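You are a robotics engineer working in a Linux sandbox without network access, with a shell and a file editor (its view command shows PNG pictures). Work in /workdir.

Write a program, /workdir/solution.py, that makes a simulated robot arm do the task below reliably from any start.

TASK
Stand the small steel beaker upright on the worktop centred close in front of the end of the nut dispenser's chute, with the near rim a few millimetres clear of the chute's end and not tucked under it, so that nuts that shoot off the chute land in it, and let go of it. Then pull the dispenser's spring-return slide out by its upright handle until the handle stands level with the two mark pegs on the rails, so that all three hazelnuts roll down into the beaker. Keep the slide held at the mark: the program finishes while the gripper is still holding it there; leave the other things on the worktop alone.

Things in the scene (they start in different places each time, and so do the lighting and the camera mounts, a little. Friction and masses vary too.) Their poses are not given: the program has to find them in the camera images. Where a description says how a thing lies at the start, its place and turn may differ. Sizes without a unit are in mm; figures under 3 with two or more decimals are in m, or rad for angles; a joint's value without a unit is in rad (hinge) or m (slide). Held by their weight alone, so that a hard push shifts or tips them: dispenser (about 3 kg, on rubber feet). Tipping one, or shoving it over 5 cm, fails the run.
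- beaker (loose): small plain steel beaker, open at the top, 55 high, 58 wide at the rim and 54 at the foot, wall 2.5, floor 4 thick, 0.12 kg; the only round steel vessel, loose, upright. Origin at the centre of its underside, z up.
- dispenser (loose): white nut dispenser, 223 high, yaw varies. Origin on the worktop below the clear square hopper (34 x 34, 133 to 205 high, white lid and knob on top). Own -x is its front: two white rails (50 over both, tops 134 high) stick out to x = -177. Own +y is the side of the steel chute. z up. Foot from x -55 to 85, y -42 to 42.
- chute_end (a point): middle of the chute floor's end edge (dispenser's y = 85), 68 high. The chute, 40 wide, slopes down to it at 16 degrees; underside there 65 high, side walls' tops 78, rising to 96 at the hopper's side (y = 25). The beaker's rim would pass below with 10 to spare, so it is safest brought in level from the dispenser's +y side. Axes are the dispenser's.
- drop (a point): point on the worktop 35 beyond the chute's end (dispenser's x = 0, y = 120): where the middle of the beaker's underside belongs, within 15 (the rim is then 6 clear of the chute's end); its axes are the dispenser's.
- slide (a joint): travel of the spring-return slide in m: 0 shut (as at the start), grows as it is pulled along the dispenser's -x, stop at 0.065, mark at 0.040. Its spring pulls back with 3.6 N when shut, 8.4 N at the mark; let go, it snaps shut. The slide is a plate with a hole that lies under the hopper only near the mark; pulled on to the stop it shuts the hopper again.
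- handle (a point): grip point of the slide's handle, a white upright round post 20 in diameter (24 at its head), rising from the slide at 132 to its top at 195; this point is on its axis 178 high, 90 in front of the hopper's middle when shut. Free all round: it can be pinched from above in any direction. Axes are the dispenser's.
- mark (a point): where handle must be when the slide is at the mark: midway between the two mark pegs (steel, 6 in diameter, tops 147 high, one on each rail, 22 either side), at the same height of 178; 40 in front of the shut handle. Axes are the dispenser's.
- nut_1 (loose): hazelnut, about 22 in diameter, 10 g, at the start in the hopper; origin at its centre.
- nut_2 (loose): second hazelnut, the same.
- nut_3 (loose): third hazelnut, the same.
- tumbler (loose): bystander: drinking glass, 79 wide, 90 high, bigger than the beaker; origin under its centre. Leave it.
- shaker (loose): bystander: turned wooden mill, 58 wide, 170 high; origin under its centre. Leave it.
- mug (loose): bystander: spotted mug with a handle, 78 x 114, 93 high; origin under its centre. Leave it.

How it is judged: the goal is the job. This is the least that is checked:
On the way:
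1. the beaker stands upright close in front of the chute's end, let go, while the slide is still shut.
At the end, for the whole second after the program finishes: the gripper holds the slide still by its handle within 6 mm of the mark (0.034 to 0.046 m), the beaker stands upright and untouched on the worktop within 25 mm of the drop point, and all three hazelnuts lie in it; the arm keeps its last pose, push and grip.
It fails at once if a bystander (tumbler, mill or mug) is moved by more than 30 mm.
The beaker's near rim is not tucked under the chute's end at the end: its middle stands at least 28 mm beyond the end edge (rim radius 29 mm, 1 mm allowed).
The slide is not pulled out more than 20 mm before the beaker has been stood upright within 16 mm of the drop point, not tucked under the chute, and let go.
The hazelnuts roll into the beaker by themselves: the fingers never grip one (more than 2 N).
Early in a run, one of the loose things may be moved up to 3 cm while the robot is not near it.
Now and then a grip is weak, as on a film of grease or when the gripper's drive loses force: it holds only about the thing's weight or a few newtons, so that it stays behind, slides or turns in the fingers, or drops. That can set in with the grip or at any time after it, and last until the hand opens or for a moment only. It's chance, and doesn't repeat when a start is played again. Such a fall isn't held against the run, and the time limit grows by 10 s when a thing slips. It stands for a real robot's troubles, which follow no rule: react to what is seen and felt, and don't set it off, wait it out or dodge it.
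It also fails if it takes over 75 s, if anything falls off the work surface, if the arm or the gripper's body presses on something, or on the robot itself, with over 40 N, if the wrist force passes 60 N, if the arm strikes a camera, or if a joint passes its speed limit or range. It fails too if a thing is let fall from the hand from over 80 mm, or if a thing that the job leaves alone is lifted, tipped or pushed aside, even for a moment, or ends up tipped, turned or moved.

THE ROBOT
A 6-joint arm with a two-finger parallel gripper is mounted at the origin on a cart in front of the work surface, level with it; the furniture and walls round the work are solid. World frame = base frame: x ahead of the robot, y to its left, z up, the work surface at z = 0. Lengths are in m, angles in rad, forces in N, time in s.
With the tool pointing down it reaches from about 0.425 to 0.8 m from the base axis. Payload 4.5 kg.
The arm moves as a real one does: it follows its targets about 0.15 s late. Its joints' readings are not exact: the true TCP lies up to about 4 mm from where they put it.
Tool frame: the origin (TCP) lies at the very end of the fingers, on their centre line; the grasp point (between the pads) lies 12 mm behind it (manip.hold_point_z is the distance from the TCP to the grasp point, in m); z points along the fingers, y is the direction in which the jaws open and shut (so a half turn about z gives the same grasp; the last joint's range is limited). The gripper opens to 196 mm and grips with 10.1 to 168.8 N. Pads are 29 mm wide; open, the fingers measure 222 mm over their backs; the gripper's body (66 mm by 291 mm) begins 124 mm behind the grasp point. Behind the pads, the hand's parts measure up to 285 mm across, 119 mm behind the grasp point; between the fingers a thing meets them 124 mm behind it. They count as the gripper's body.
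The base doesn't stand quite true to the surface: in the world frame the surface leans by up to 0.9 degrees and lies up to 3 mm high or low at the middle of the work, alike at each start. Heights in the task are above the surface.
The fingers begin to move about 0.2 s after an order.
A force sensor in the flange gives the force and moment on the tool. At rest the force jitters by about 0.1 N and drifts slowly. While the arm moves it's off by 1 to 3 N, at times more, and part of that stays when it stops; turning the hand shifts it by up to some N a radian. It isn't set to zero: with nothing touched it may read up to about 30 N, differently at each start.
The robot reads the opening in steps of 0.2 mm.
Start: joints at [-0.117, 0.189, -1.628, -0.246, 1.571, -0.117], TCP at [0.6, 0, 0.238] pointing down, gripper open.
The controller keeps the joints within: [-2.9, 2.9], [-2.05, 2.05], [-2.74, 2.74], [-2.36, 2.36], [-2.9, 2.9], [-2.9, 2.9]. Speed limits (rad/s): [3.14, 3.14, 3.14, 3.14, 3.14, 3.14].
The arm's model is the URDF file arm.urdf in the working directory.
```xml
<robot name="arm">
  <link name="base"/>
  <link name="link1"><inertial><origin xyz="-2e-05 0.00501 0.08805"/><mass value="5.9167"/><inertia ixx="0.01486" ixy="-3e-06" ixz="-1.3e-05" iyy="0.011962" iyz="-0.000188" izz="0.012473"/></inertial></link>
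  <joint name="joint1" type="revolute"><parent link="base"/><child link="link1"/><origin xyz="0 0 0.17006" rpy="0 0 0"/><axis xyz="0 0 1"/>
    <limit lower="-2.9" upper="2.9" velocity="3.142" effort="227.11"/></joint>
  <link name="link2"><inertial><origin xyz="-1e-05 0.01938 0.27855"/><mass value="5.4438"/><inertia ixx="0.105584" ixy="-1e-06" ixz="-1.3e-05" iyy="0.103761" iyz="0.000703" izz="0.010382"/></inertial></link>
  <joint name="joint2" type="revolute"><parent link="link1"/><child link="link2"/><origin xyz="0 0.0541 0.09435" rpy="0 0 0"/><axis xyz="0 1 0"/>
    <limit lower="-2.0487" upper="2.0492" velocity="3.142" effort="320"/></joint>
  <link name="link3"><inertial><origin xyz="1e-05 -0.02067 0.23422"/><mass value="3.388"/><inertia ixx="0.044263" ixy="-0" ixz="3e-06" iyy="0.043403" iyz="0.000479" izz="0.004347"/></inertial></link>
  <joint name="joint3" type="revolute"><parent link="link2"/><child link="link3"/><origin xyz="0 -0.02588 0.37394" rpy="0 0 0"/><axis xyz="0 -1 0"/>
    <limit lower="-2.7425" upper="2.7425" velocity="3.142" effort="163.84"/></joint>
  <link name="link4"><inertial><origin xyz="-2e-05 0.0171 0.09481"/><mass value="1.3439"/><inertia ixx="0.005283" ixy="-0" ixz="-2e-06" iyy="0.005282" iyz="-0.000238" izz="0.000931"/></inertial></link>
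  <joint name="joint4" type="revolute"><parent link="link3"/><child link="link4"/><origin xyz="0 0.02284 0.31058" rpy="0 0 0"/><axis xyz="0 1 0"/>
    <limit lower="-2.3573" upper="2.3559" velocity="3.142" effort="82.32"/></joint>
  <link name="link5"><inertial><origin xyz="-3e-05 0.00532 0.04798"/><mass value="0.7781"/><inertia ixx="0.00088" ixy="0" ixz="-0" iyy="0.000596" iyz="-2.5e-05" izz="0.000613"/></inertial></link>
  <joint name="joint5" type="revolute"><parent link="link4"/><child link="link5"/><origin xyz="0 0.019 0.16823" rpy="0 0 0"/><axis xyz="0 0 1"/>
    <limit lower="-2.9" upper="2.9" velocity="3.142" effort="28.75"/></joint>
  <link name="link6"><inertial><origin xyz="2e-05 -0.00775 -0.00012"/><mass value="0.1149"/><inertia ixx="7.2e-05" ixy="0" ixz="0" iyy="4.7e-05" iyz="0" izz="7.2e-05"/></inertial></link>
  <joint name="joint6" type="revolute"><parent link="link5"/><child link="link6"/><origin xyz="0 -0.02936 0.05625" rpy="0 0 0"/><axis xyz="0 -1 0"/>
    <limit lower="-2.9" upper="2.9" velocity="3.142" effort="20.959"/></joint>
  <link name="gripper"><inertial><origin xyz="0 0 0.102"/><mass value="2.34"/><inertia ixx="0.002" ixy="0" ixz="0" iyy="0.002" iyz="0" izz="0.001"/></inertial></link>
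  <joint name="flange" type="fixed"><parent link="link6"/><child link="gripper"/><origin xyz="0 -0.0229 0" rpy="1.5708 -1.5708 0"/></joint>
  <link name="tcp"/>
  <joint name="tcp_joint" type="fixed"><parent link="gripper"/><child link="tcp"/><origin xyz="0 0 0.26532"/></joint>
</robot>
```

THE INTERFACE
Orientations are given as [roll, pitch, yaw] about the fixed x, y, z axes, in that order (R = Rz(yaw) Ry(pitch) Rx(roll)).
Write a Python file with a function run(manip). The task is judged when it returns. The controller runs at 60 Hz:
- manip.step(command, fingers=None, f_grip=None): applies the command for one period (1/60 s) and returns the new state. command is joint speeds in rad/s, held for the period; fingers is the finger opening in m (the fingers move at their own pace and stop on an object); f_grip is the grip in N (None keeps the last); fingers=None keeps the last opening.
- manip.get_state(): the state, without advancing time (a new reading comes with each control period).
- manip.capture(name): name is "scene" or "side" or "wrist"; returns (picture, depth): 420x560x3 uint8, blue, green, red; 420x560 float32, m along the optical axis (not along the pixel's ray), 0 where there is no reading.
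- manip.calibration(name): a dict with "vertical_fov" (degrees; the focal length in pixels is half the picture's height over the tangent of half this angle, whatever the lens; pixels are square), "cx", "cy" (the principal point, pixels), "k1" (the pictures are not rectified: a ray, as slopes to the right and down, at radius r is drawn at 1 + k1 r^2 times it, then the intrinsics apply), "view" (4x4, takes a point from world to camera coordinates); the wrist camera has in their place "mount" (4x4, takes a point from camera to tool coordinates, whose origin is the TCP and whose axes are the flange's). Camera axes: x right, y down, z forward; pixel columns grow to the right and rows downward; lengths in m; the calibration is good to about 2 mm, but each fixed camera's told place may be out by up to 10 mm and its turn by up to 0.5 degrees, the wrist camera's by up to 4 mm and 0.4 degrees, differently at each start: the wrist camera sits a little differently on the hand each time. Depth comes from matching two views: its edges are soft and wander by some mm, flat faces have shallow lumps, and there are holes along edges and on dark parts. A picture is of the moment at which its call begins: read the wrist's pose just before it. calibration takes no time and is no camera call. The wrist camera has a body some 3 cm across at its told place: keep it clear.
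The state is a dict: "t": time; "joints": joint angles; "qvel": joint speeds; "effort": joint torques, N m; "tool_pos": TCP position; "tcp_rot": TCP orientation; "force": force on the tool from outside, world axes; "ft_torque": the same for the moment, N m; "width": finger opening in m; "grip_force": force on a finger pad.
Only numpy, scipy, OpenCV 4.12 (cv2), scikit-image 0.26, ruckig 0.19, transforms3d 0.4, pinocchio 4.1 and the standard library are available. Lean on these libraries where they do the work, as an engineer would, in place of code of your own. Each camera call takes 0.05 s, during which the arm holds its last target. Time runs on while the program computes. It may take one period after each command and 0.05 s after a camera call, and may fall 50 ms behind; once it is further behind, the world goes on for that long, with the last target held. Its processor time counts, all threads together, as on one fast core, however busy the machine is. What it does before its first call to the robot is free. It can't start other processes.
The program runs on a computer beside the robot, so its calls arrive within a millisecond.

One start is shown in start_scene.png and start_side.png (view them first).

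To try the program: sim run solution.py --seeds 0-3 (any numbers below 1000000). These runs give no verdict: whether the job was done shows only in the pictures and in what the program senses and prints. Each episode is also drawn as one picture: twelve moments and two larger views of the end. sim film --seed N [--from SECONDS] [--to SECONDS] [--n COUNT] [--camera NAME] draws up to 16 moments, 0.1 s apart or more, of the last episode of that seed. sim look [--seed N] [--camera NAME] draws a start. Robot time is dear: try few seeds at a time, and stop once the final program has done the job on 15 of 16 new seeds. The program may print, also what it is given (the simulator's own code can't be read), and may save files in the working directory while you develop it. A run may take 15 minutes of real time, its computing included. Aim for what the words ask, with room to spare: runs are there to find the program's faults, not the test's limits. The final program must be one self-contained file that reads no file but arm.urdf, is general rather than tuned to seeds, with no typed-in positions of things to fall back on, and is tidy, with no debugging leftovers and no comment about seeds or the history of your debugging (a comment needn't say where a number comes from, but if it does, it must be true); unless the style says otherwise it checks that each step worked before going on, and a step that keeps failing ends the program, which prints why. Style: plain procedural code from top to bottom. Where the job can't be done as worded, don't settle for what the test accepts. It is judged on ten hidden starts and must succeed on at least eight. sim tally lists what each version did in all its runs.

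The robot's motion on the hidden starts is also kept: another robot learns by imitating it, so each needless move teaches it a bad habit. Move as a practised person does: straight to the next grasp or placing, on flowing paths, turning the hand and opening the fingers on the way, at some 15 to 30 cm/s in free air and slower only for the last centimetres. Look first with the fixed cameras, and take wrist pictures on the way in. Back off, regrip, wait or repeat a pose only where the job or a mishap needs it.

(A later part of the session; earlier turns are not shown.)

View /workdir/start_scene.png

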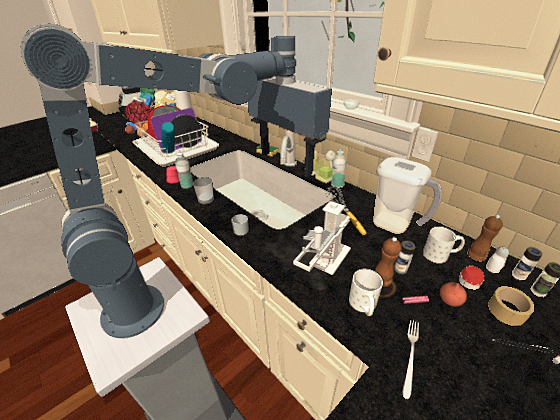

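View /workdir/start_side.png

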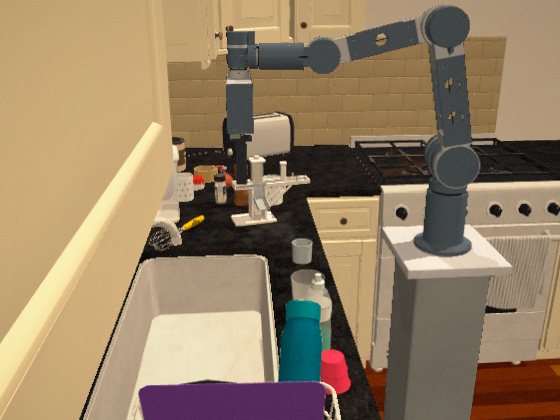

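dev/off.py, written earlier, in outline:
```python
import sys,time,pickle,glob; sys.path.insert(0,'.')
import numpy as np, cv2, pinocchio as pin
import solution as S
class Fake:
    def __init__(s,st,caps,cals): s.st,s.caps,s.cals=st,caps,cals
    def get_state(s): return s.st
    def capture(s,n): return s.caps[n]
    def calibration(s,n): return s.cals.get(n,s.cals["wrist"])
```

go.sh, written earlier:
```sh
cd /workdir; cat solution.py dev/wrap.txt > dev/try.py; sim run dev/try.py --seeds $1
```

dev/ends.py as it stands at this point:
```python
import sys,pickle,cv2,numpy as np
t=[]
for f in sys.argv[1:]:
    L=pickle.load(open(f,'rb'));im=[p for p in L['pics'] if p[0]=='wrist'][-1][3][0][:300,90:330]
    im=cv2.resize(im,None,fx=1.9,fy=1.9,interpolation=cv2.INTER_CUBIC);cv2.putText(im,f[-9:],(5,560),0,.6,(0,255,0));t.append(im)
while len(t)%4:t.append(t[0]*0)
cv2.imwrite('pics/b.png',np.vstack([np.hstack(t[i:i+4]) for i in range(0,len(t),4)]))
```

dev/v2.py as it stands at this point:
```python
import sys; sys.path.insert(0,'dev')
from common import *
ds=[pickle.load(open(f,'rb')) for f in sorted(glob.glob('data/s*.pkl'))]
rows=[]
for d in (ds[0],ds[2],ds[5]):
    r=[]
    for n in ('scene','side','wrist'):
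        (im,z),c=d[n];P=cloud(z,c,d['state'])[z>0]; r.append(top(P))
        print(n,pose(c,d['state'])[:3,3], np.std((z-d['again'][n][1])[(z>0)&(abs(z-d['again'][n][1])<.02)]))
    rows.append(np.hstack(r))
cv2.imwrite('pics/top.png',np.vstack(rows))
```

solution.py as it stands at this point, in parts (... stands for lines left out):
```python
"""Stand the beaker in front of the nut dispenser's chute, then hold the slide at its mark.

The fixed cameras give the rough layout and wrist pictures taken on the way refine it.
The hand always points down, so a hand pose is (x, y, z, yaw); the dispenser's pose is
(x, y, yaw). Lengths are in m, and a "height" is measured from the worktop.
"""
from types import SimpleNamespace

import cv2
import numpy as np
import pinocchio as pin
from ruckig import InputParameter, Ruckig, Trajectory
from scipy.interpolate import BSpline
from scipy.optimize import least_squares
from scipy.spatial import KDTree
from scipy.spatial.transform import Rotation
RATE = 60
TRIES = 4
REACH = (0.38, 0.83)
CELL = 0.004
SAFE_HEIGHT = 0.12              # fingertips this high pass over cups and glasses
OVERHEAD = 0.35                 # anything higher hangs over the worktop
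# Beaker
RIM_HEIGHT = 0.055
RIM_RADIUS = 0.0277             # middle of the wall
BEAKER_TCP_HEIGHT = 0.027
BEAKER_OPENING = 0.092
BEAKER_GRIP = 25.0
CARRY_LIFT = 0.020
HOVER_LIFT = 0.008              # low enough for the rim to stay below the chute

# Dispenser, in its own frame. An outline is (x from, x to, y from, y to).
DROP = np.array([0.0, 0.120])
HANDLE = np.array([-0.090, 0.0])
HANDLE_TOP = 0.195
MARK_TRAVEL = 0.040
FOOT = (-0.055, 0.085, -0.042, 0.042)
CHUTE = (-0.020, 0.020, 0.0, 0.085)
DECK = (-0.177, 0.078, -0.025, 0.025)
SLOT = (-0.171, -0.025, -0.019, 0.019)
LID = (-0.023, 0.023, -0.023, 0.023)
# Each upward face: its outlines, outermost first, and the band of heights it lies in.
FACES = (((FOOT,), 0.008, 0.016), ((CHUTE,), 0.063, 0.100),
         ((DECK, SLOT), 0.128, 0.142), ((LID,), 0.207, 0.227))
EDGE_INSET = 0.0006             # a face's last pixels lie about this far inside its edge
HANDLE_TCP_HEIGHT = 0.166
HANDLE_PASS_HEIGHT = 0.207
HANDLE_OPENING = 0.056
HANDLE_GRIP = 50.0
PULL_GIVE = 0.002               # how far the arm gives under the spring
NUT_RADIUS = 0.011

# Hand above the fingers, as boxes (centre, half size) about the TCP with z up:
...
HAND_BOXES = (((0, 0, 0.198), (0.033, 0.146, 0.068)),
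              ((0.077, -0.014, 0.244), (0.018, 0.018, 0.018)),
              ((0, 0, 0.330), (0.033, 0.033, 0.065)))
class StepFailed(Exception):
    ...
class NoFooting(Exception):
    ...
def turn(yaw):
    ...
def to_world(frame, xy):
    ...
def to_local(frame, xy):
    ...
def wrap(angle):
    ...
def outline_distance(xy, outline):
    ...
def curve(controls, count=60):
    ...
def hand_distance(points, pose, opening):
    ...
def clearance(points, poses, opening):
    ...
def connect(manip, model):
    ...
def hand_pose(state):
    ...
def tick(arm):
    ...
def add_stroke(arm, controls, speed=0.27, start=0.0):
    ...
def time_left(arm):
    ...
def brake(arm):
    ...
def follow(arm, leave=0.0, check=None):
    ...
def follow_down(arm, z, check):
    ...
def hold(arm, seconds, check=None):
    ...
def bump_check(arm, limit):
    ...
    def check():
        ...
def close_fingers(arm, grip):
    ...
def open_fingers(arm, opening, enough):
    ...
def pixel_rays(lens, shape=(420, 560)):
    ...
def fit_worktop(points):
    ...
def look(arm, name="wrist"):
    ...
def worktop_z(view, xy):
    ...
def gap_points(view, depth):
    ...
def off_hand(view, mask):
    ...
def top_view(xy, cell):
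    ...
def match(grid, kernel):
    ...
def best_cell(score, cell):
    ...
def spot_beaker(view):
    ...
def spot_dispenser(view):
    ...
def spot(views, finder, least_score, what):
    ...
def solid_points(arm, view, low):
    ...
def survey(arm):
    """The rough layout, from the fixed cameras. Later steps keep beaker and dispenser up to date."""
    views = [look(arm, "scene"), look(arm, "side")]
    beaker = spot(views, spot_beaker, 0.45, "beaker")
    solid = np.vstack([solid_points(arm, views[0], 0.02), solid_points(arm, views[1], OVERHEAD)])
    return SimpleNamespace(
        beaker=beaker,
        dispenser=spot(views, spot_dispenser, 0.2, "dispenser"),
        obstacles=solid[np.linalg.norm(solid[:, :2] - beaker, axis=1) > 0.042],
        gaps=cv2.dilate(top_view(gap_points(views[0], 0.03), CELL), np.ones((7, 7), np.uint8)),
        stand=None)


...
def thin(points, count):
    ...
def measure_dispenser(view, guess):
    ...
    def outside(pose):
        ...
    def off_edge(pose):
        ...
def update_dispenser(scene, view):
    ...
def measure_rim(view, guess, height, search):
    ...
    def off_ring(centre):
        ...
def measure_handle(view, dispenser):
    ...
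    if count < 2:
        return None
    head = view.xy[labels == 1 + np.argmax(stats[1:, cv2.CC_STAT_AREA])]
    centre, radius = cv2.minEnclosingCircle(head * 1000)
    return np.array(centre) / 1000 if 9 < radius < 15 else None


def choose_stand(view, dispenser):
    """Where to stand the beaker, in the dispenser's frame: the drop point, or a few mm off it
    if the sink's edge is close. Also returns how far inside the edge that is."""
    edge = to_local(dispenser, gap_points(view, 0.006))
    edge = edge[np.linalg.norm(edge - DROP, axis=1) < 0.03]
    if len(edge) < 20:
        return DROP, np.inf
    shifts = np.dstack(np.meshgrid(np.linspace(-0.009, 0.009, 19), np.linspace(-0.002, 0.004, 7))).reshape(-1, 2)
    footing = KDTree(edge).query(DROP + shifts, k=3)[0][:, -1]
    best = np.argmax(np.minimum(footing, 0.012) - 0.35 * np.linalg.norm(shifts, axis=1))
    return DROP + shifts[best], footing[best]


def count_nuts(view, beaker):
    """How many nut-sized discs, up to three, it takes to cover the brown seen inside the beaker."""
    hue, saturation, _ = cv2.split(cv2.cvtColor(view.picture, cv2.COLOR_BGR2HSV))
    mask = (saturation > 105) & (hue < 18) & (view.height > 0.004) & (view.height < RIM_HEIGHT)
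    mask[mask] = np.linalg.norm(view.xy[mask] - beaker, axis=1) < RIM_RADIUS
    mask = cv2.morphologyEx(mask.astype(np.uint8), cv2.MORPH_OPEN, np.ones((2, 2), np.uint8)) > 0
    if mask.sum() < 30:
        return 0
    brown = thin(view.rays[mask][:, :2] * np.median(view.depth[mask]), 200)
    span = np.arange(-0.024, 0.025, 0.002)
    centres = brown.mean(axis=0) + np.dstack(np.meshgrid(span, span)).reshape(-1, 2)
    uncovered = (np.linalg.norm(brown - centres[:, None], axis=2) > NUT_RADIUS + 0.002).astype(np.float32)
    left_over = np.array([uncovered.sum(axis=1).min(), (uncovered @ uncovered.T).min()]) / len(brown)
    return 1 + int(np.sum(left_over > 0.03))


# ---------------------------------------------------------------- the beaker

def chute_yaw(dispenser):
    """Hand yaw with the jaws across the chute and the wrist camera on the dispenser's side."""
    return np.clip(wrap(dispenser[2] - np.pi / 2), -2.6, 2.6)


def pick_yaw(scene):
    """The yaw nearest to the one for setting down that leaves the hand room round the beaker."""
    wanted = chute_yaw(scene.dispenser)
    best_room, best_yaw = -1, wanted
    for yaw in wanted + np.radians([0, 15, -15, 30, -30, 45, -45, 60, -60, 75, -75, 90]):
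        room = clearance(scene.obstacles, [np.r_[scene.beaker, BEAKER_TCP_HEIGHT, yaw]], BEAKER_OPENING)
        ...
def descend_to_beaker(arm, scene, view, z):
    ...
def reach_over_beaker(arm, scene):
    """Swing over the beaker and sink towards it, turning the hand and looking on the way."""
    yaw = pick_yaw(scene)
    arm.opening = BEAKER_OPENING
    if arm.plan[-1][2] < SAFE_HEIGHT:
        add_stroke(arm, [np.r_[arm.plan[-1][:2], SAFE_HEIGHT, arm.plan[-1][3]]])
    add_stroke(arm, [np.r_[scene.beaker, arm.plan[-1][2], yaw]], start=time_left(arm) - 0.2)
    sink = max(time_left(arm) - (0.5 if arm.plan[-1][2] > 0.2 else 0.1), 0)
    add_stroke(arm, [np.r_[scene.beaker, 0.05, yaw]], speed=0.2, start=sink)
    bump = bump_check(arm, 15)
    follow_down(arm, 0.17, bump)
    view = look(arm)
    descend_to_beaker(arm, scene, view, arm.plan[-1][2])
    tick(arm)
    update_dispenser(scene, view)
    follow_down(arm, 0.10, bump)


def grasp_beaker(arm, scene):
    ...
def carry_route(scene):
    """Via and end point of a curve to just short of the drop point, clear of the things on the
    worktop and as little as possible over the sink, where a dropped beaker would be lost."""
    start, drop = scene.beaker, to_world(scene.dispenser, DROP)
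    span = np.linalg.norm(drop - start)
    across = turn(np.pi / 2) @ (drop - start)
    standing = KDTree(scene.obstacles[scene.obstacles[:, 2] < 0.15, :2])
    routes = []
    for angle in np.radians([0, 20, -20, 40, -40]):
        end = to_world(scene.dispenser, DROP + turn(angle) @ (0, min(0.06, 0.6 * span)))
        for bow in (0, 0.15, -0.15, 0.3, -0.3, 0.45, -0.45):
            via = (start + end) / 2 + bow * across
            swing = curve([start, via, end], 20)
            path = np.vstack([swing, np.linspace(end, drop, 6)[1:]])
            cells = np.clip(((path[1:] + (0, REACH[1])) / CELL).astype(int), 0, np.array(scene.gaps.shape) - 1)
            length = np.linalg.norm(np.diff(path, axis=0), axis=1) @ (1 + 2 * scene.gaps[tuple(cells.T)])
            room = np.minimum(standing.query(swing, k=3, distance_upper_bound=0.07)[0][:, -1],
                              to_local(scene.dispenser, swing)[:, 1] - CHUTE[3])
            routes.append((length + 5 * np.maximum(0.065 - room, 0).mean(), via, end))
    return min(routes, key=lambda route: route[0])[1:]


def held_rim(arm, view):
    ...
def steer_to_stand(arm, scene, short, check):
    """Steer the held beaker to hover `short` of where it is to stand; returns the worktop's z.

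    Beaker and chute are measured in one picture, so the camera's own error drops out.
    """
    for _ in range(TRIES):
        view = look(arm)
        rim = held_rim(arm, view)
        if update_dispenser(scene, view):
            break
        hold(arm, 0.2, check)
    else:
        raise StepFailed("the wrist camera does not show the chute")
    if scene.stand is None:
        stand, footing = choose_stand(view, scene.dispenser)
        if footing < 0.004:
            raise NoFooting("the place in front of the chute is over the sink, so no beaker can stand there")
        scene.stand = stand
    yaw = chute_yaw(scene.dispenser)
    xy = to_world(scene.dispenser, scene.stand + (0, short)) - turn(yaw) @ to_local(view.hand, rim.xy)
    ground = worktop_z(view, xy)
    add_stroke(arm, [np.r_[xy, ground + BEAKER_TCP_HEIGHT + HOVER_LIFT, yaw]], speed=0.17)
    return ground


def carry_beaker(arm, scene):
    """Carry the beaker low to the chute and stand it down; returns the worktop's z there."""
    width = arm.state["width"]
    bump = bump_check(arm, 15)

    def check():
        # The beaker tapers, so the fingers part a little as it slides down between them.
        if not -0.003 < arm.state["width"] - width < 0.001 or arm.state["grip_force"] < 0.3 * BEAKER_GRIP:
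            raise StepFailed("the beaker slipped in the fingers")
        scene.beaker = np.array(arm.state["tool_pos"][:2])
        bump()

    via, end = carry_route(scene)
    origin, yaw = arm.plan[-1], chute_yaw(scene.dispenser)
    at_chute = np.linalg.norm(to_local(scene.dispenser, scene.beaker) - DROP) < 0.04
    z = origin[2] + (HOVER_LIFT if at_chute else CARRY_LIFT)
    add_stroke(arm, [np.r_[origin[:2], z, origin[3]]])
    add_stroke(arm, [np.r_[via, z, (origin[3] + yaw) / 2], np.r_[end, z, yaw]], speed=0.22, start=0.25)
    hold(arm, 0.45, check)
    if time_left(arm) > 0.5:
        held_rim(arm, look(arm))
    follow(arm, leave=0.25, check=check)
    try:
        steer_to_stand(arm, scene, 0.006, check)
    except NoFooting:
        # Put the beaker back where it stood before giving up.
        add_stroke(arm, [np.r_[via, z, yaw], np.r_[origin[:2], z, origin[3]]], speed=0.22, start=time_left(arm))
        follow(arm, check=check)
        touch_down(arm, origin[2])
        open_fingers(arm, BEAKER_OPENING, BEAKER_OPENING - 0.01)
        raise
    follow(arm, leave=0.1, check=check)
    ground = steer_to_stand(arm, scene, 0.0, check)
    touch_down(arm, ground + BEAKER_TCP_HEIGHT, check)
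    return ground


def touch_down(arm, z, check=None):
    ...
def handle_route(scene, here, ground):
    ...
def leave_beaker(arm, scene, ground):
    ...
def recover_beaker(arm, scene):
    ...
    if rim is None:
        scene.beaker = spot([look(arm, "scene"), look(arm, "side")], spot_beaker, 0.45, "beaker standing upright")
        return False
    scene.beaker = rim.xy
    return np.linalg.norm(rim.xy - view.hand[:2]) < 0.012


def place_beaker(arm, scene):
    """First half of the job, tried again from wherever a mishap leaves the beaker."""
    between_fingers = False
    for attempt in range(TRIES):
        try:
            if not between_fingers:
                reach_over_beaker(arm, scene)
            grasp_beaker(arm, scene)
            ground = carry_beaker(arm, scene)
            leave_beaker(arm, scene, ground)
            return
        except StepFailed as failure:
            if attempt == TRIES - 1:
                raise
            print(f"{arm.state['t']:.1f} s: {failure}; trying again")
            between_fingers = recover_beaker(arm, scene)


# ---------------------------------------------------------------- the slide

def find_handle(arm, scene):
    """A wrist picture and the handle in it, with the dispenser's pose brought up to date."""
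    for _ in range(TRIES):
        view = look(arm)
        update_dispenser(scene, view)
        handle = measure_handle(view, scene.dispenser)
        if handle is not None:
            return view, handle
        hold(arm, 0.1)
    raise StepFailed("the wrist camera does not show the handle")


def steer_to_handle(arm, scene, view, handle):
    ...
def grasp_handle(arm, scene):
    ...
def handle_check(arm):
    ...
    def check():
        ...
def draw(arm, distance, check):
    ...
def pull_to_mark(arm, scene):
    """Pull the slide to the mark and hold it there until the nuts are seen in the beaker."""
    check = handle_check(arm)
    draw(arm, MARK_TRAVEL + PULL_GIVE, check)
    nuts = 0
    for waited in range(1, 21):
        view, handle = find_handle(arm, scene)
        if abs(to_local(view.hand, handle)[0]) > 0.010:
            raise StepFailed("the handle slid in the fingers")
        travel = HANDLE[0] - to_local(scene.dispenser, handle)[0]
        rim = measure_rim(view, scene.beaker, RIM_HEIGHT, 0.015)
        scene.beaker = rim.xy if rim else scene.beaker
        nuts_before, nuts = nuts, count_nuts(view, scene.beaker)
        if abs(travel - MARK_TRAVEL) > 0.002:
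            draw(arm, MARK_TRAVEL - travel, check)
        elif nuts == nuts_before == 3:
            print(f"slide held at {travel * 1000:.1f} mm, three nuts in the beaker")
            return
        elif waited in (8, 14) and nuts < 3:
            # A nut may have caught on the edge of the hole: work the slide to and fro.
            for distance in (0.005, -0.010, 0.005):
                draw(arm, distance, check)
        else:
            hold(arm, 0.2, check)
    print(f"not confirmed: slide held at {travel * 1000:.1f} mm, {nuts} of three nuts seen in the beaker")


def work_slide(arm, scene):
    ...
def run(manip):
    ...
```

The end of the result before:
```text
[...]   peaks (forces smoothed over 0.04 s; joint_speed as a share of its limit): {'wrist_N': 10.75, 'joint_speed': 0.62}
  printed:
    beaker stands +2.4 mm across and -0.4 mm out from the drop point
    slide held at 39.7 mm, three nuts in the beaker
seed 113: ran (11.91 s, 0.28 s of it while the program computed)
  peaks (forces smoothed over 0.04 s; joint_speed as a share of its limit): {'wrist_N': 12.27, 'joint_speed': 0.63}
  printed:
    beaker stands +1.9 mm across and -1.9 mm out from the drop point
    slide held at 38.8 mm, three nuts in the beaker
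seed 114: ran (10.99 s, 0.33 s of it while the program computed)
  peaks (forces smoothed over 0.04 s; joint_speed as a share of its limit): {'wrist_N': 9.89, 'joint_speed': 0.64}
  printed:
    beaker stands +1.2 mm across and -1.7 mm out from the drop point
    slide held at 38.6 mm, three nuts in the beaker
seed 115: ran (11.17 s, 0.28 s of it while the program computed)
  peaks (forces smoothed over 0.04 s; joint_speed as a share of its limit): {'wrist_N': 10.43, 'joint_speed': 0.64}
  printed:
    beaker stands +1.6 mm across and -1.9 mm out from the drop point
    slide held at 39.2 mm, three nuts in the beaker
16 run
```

```bash
cd /workdir; grep drawn /tmp/f.txt | head -3; python - <<'E'
import cv2,glob,numpy as np,re
fs=[l.split()[-1] for l in open('/tmp/f.txt') if 'drawn' in l];print(len(fs))
t=[]
for f in fs:
    im=cv2.imread(f);w=cv2.resize(im[675:1000,60:420],(468,422));cv2.putText(w,f.split('_')[-1],(5,410),0,.7,(0,255,0));t.append(w)
while len(t)%4:t.append(t[0]*0)
cv2.imwrite('pics/b.png',np.vstack([np.hstack(t[i:i+4]) for i in range(0,len(t),4)]))
E
sim film --seed 104 --from 5 --to 11.5 --n 16 --camera wrist
```

View /workdir/pics/b.png

```text
seed 100 drawn, picture: /workdir/pics/film_62_100.png
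seed 101 drawn, picture: /workdir/pics/film_62_101.png
seed 102 drawn, picture: /workdir/pics/film_62_102.png
16
picture: /workdir/pics/part_0_104.png
```

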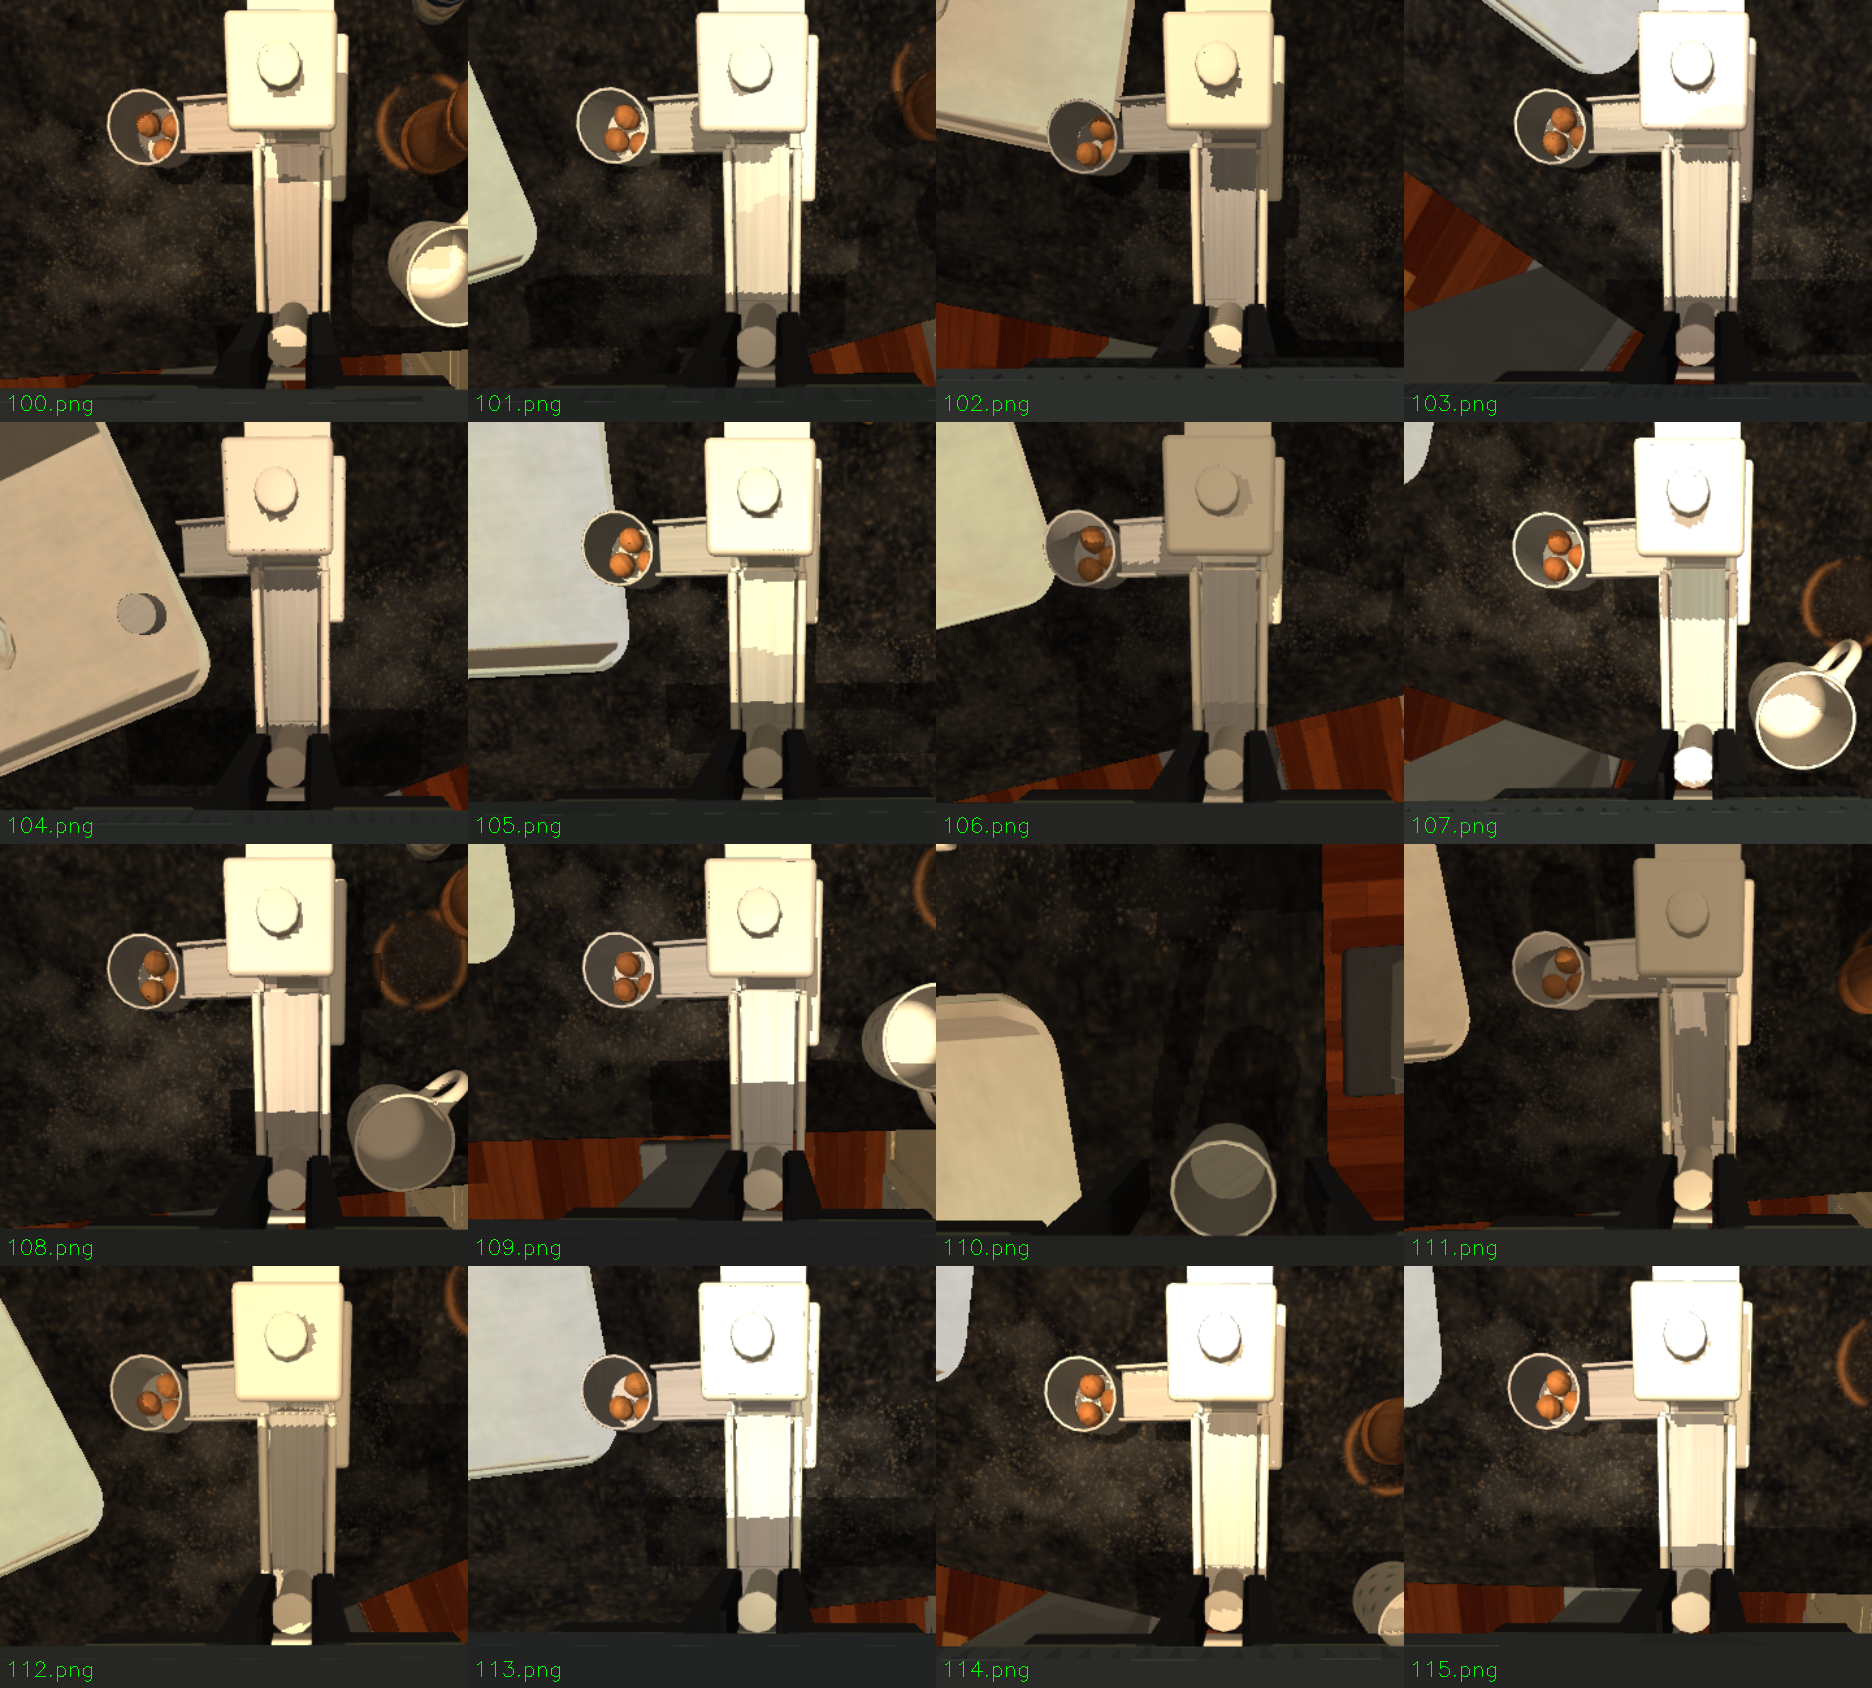

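View /workdir/pics/part_0_104.png

View /workdir/pics/film_62_110.png

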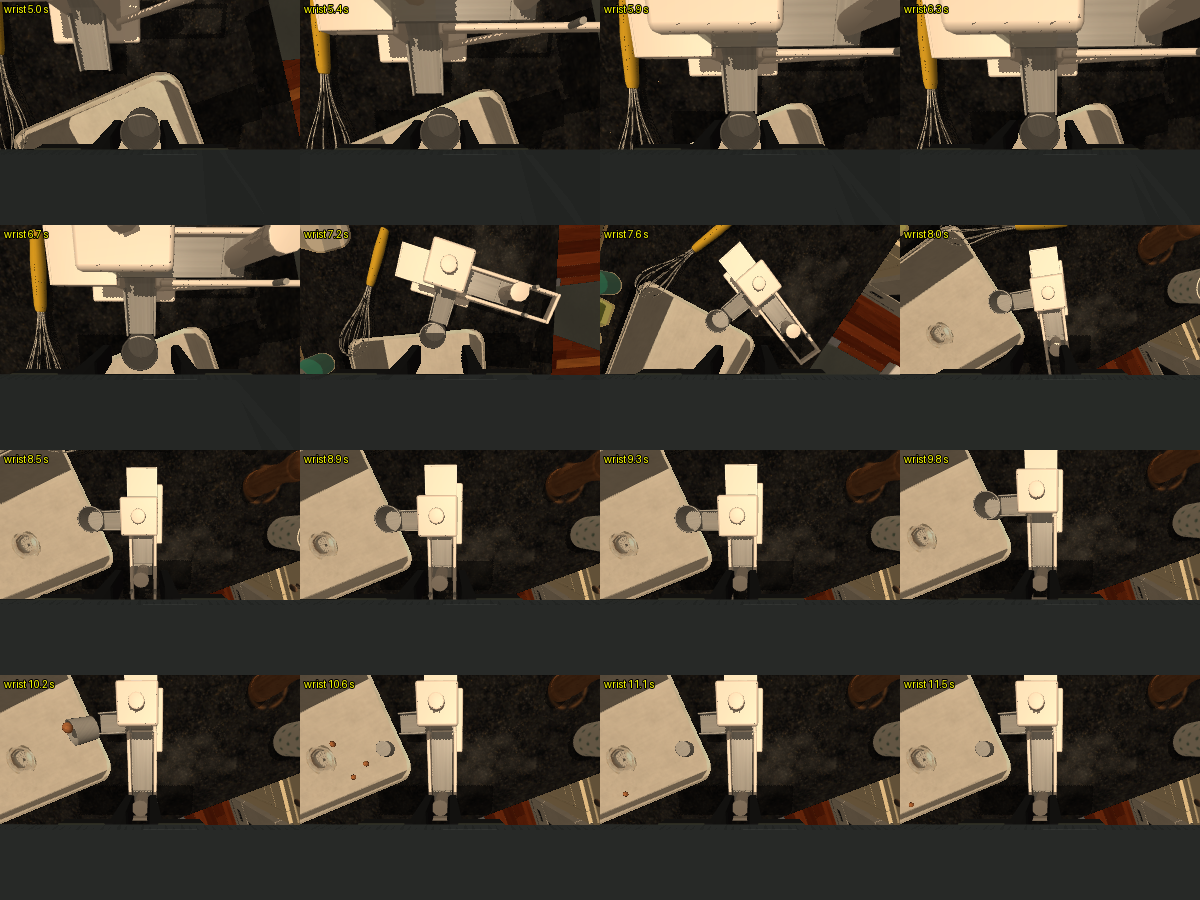

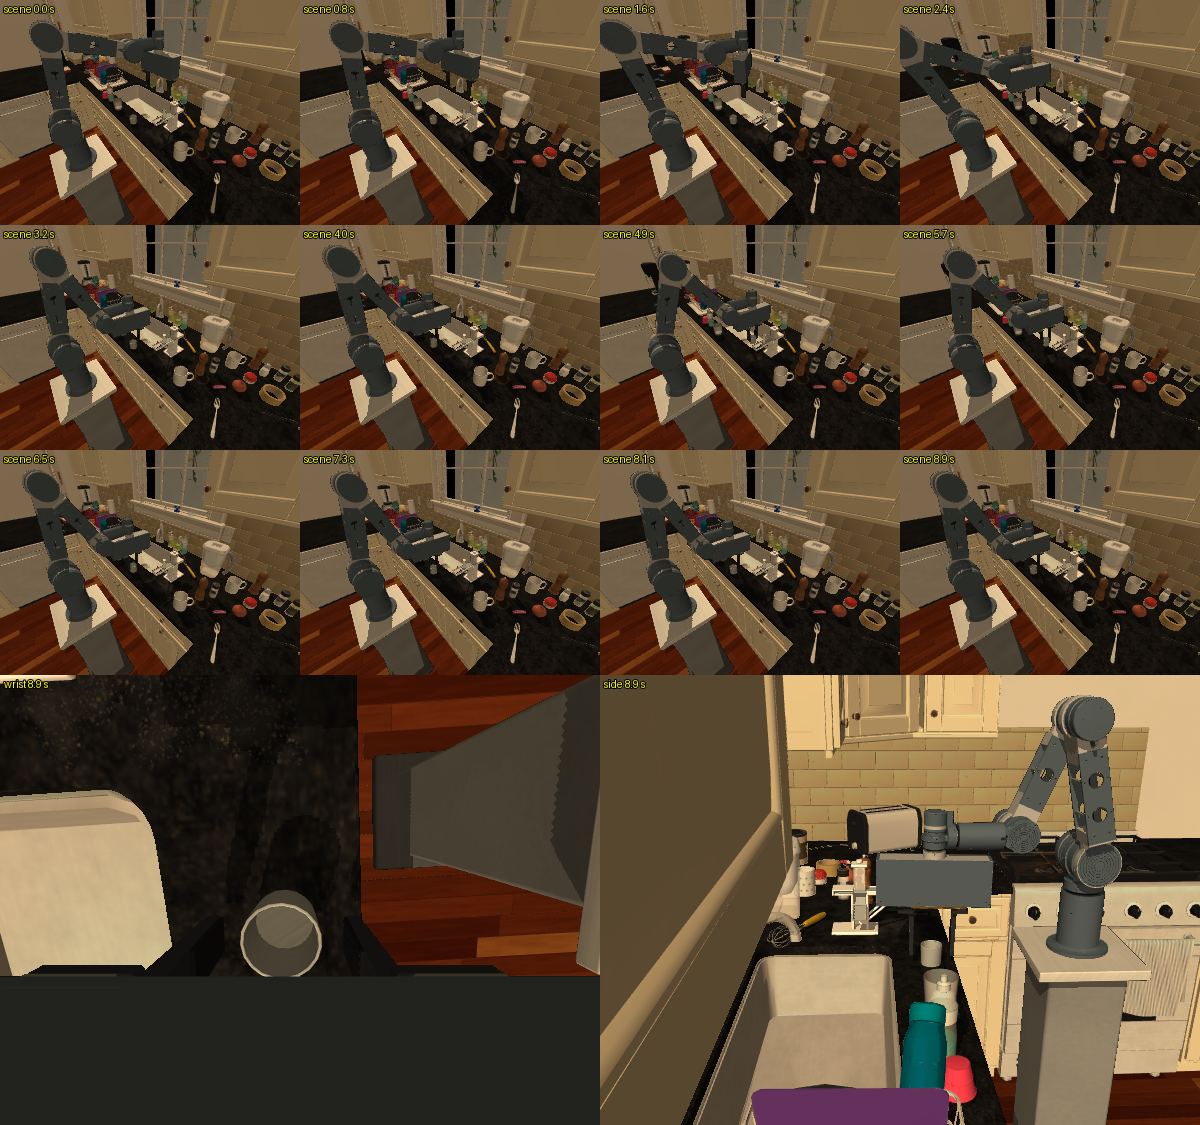

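```bash
cd /workdir; cp solution.py dev/v1.py; python - <<'E'
s=open('solution.py').read()
def rep(a,b):
    global s
    assert s.count(a)==1,a
    s=s.replace(a,b)
rep('''The fixed cameras give''','''If the chute ends over the sink, the dispenser is first set back a little from it.
The fixed cameras give''')
rep("HOVER_LIFT = 0.008 ","LEAST_FOOTING = 0.010           # worktop needed beyond its middle, or the nuts knock it over the edge\nHOVER_LIFT = 0.008 ")
rep("HANDLE_TCP_HEIGHT = 0.166\n","LID_TCP_HEIGHT = 0.197\nLID_GRIP = 90.0\nMOST_SHIFT = 0.038              # in all; the dispenser may not be moved over 0.05\nHANDLE_TCP_HEIGHT = 0.166\n")
rep("        stand=None)","        stand=None, shift=None, shifted=0.0)")
a=s.index("def choose_stand");b=s.index("def count_nuts")
s=s[:a]+s[b:]
rep('''# ---------------------------------------------------------------- the beaker

def chute_yaw(dispenser):
    """Hand yaw with the jaws across the chute and the wrist camera on the dispenser's side."""
    return np.clip(wrap(dispenser[2] - np.pi / 2), -2.6, 2.6)

''','''# ---------------------------------------------------------------- room for the beaker

def chute_yaw(dispenser):
    """Hand yaw with the jaws across the chute and the wrist camera on the dispenser's side."""
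    return np.clip(wrap(dispenser[2] - np.pi / 2), -2.6, 2.6)


def footing(view, dispenser, shifts):
    """How far from the worktop's edge the drop point is after each shift (dispenser's frame)."""
    edge = to_local(dispenser, gap_points(view, 0.006))
    edge = edge[np.linalg.norm(edge - DROP, axis=1) < 0.065]
    if len(edge) < 20:
        return np.full(len(shifts), np.inf)
    return KDTree(edge).query(DROP + shifts, k=3)[0][:, -1]


def choose_stand(view, dispenser, needed):
    """The drop point, or a few mm off it if the sink's edge is close; None if that won't do."""
    shifts = np.dstack(np.meshgrid(np.linspace(-0.007, 0.007, 15), np.linspace(-0.001, 0.004, 6))).reshape(-1, 2)
    room = footing(view, dispenser, shifts)
    best = np.argmax(np.minimum(room, needed + 0.003) - 0.35 * np.linalg.norm(shifts, axis=1))
    return DROP + shifts[best] if room[best] >= needed else None


def dispenser_distance(dispenser, xy):
    local = to_local(dispenser, xy)
    return np.min([outline_distance(local, outline) for outline in (FOOT, CHUTE, DECK)], axis=0)


def choose_shift(scene, view):
    """A short free move of the dispenser (world xy) that puts worktop under the drop point, or None."""
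    span = np.arange(-0.04, 0.041, 0.002)
    shifts = np.dstack(np.meshgrid(span, span)).reshape(-1, 2)
    shifts = shifts[np.linalg.norm(shifts, axis=1) <= MOST_SHIFT - scene.shifted]
    room = footing(view, scene.dispenser, shifts)
    others = scene.obstacles[scene.obstacles[:, 2] < OVERHEAD, :2]
    others = others[dispenser_distance(scene.dispenser, others) > 0.02]
    for best in np.argsort(0.3 * np.linalg.norm(shifts, axis=1) - np.minimum(room, 0.02)):
        if room[best] < LEAST_FOOTING:
            continue
        moved = np.r_[to_world(scene.dispenser, shifts[best]), scene.dispenser[2]]
        if (np.sum(dispenser_distance(moved, others) < 0.003) < 4
                and dispenser_distance(moved, scene.beaker) > RIM_RADIUS + 0.01):
            return moved[:2] - scene.dispenser[:2]
    return None


def lift_dispenser_by(arm, shift):
    """Pinch the lid, just lift the dispenser, move it and let go; stops short if the grip fails."""
    def check():
        force = arm.state["force"] - arm.free_force
        if force[2] > -12 or np.linalg.norm(force) > 48:
            raise StepFailed("the dispenser is not hanging freely in the fingers")

    follow(arm, leave=0.1, check=bump_check(arm, 12))
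    down = arm.plan[-1][2]
    try:
        if not 0.038 < close_fingers(arm, LID_GRIP) < 0.052:
            raise StepFailed("the fingers did not close on the dispenser's lid")
        add_stroke(arm, [arm.plan[-1] + (0, 0, 0.009, 0)], speed=0.03)
        hold(arm, time_left(arm) + 0.1)
        check()
        add_stroke(arm, [arm.plan[-1] + (*shift, 0, 0)], speed=0.06)
        hold(arm, time_left(arm) + 0.1, check)
    except StepFailed as failure:
        print(f"{arm.state['t']:.1f} s: {failure}")
        brake(arm)
    add_stroke(arm, [np.r_[arm.plan[-1][:2], down, arm.plan[-1][3]]], speed=0.03)
    follow(arm)
    open_fingers(arm, BEAKER_OPENING, 0.066)


def shift_dispenser(arm, scene):
    """Come at the hopper from the chute's side, under the wall cupboard, and set the dispenser back."""
    print(f"the chute ends over the sink: moving the dispenser by {np.linalg.norm(scene.shift) * 1000:.0f} mm")
    start, goal = scene.dispenser[:2], scene.dispenser[:2] + scene.shift
    own = dispenser_distance(scene.dispenser, scene.obstacles[:, :2]) < 0.02
    own &= scene.obstacles[:, 2] < OVERHEAD
    here, yaw = arm.plan[-1], chute_yaw(scene.dispenser)
    top = max(here[2], LID_TCP_HEIGHT)
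    arm.opening = BEAKER_OPENING
    add_stroke(arm, [np.r_[here[:2], top, here[3]], np.r_[to_world(scene.dispenser, (0, 0.09)), top, yaw]])
    follow(arm, leave=0.2, check=bump_check(arm, 15))
    for attempt in range(TRIES):
        view = look(arm)
        if not update_dispenser(scene, view) and attempt == 0:
            raise StepFailed("the wrist camera does not show the dispenser")
        if attempt > 0 and np.linalg.norm(goal - scene.dispenser[:2]) < 0.006:
            break
        z, yaw = worktop_z(view, goal) + LID_TCP_HEIGHT, chute_yaw(scene.dispenser)
        add_stroke(arm, [np.r_[arm.plan[-1][:2], z, yaw], np.r_[scene.dispenser[:2], z, yaw]], speed=0.17)
        lift_dispenser_by(arm, goal - scene.dispenser[:2])
        scene.dispenser = np.r_[arm.plan[-1][:2], scene.dispenser[2]]
        add_stroke(arm, [np.r_[to_world(scene.dispenser, (0, 0.11)), z, yaw]])
        follow(arm, leave=0.15)
    else:
        raise NoFooting("the dispenser could not be moved away from the sink")
    scene.obstacles[own, :2] += scene.dispenser[:2] - start
    scene.shifted += np.linalg.norm(scene.dispenser[:2] - start)
    scene.shift = None


# ---------------------------------------------------------------- the beaker
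''')
rep('''        stand, footing = choose_stand(view, scene.dispenser)
        if footing < 0.004:
            raise NoFooting("the place in front of the chute is over the sink, so no beaker can stand there")
        scene.stand = stand
''','''        scene.stand = choose_stand(view, scene.dispenser, LEAST_FOOTING)
    if scene.stand is None:
        scene.shift = choose_shift(scene, view)
        raise NoFooting("the chute ends too far over the sink for the beaker to stand in front of it")
''')
rep("# Put the beaker back where it stood before giving up.","# Put the beaker back where it stood, to free the hand.")
rep('''        raise
    follow(arm, leave=0.1, check=check)''','''        scene.beaker = origin[:2]
        raise
    follow(arm, leave=0.1, check=check)''')
a=s.index("def place_beaker");b=s.index("# ---------------------------------------------------------------- the slide")
s=s[:a]+'''def place_beaker(arm, scene):
    """First half of the job, tried again from wherever a mishap leaves the beaker."""
    view = look(arm)
    if update_dispenser(scene, view) and choose_stand(view, scene.dispenser, LEAST_FOOTING + 0.001) is None:
        scene.shift = choose_shift(scene, view)
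    between_fingers = False
    for attempt in range(TRIES):
        if scene.shift is not None:
            shift_dispenser(arm, scene)
            between_fingers = False
        try:
            if not between_fingers:
                reach_over_beaker(arm, scene)
            grasp_beaker(arm, scene)
            ground = carry_beaker(arm, scene)
            leave_beaker(arm, scene, ground)
            return
        except NoFooting:
            if scene.shift is None or attempt == TRIES - 1:
                raise
        except StepFailed as failure:
            if attempt == TRIES - 1:
                raise
            print(f"{arm.state['t']:.1f} s: {failure}; trying again")
            between_fingers = recover_beaker(arm, scene)


'''+s[b:]
rep("arm.plan[-1][2] > 0.2 else","arm.plan[-1][2] > 0.18 else")
rep("[0, 20, -20, 40, -40]","[0, 20, -20, 40, -40, 60, -60]")
rep("elif waited in (8, 14) and nuts < 3:","elif waited in (8, 14) and rim and nuts < 3:")
open('solution.py','w').write(s)
E
cat > dev/plan.py <<'E'
import sys; sys.path.insert(0,'dev')
from off import *
np.set_printoptions(precision=1,suppress=True,linewidth=200)
for f in sorted(glob.glob('data/s*.pkl')):
    d=pickle.load(open(f,'rb'));N=('scene','side','wrist')
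    a=arm_of(d['state'],{n:d[n][0] for n in N},{n:d[n][1] for n in N});sc=S.survey(a);v=S.look(a);D0=sc.dispenser
    ok=S.update_dispenser(sc,v);st=S.choose_stand(v,sc.dispenser,.011);via,end=S.carry_route(sc)
    print(f,ok,(sc.dispenser-D0)*[1e3,1e3,57],S.footing(v,sc.dispenser,np.zeros((1,2)))*1e3,S.choose_shift(sc,v)*1e3 if st is None else (st-S.DROP)*1e3,st is None,S.to_local(sc.dispenser,end)*1e3,np.degrees(S.pick_yaw(sc)-S.chute_yaw(sc.dispenser)).round())
E
python dev/plan.py; sh dev/go.sh 0,104,110 | tee /tmp/o.txt
```

```text
data/s0_1005.pkl True [-11.1   3.3   3.1] [36.9] [0. 0.] False [-20.5 176.4] 0.0
data/s10_1733.pkl True [-14.7  -3.7  -2.9] [inf] [0. 0.] False [-52. 150.] 0.0
data/s11_1738.pkl True [-6.9 -3.1 -4.1] [inf] [0. 0.] False [-52. 150.] 0.0
data/s12_1742.pkl True [  4.6 -12.9  -0.8] [inf] [0. 0.] False [ -0. 180.] 0.0
data/s13_1736.pkl True [-1.6  1.5  4.2] [inf] [0. 0.] False [-52. 150.] 0.0
data/s14_1765.pkl False [0. 0. 0.] [inf] [0. 0.] False [ 20.5 176.4] 0.0
data/s15_1768.pkl True [-12.3   5.9  -2.4] [inf] [0. 0.] False [-52. 150.] 0.0
data/s16_1778.pkl True [ -6.5 -14.8   0.6] [inf] [0. 0.] False [ -0. 180.] 0.0
data/s17_1776.pkl True [-9.8 -8.3  0.6] [inf] [0. 0.] False [-20.5 176.4] 0.0
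data/s18_1787.pkl True [-7.4 -2.8  1.2] [inf] [0. 0.] False [-20.5 176.4] 0.0
data/s19_1800.pkl True [ 3.4 -6.9 -1. ] [inf] [0. 0.] False [-52. 150.] 0.0
data/s1_1000.pkl True [-2.  -0.9  0.1] [1.5] [ -8.7 -26.4] True [-52. 150.] 0.0
data/s20_1808.pkl False [0. 0. 0.] [inf] [0. 0.] False [-38.6 166. ] 0.0
data/s21_1816.pkl True [ 0.2 -4.6  0.5] [inf] [0. 0.] False [-52. 150.] 0.0
data/s22_1824.pkl False [0. 0. 0.] [inf] [0. 0.] False [-20.5 176.4] 0.0
data/s23_1832.pkl True [-5.1 -4.   0.8] [14.3] [0. 0.] False [-38.6 166. ] 0.0
data/s24_1835.pkl True [ 0.4 -1.8  3.5] [53.7] [0. 0.] False [-38.6 166. ] 0.0
data/s25_1848.pkl True [ 2.7 13.7  2.3] [inf] [0. 0.] False [-20.5 176.4] 0.0
data/s26_1859.pkl True [ -8.6 -13.4   4.2] [33.1] [0. 0.] False [-52. 150.] 0.0
data/s27_1856.pkl True [-2.3 -9.4 -1. ] [10.4] [-5. -1.] False [-52. 150.] 0.0
data/s28_1873.pkl True [-1.7 -9.5 -2.1] [inf] [0. 0.] False [-38.6 166. ] 0.0
data/s29_1881.pkl True [-14.    6.7  -0.2] [40.2] [0. 0.] False [-20.5 176.4] 0.0
data/s2_1007.pkl True [-10.4  -6.3  -2.8] [inf] [0. 0.] False [-38.6 166. ] 0.0
data/s3_1003.pkl True [ -4.1 -14.8  -3.9] [inf] [0. 0.] False [-38.6 166. ] 0.0
data/s4_1042.pkl False [0. 0. 0.] [inf] [0. 0.] False [-20.5 176.4] 0.0
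data/s5_1039.pkl True [ 3.3 -7.2  2.2] [18.5] [0. 0.] False [  0. 180.] -45.0
data/s6_1703.pkl True [ -2.1 -10.4  -1.9] [inf] [0. 0.] False [  0. 180.] 0.0
data/s7_1700.pkl True [ 1.3 -4.5 -1.9] [inf] [0. 0.] False [-20.5 176.4] 0.0
data/s8_1702.pkl True [-9.6 -0.6  2. ] [inf] [0. 0.] False [  0. 180.] 0.0
data/s9_1707.pkl False [0. 0. 0.] [inf] [0. 0.] False [  0. 180.] 0.0
seed 0: ran (18.45 s, 1.77 s of it while the program computed)
  peaks (forces smoothed over 0.04 s; joint_speed as a share of its limit): {'wrist_N': 30.83, 'joint_speed': 0.64}
  printed:
    the chute ends over the sink: moving the dispenser by 27 mm
    beaker stands +1.9 mm across and -1.1 mm out from the drop point
    13.9 s: the hand met something on its way; trying again
    slide held at 39.1 mm, three nuts in the beaker
    /workdir/logs/r2576.pkl
seed 104: ran (17.72 s, 1.35 s of it while the program computed)
  peaks (forces smoothed over 0.04 s; joint_speed as a share of its limit): {'wrist_N': 31.13, 'joint_speed': 0.66}
  printed:
    the chute ends over the sink: moving the dispenser by 21 mm
    beaker stands +0.9 mm across and -0.6 mm out from the drop point
    slide held at 40.1 mm, three nuts in the beaker
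    /workdir/logs/r2575.pkl
seed 110: ran (17.77 s, 1.38 s of it while the program computed)
  peaks (forces smoothed over 0.04 s; joint_speed as a share of its limit): {'wrist_N': 30.74, 'joint_speed': 0.64}
  printed:
    the chute ends over the sink: moving the dispenser by 24 mm
    beaker stands +0.9 mm across and +0.5 mm out from the drop point
    slide held at 40.1 mm, three nuts in the beaker
    /workdir/logs/r2574.pkl
seed 0 drawn, picture: /workdir/pics/film_65_0.png
seed 104 drawn, picture: /workdir/pics/film_65_104.png
seed 110 drawn, picture: /workdir/pics/film_65_110.png
3 run
```

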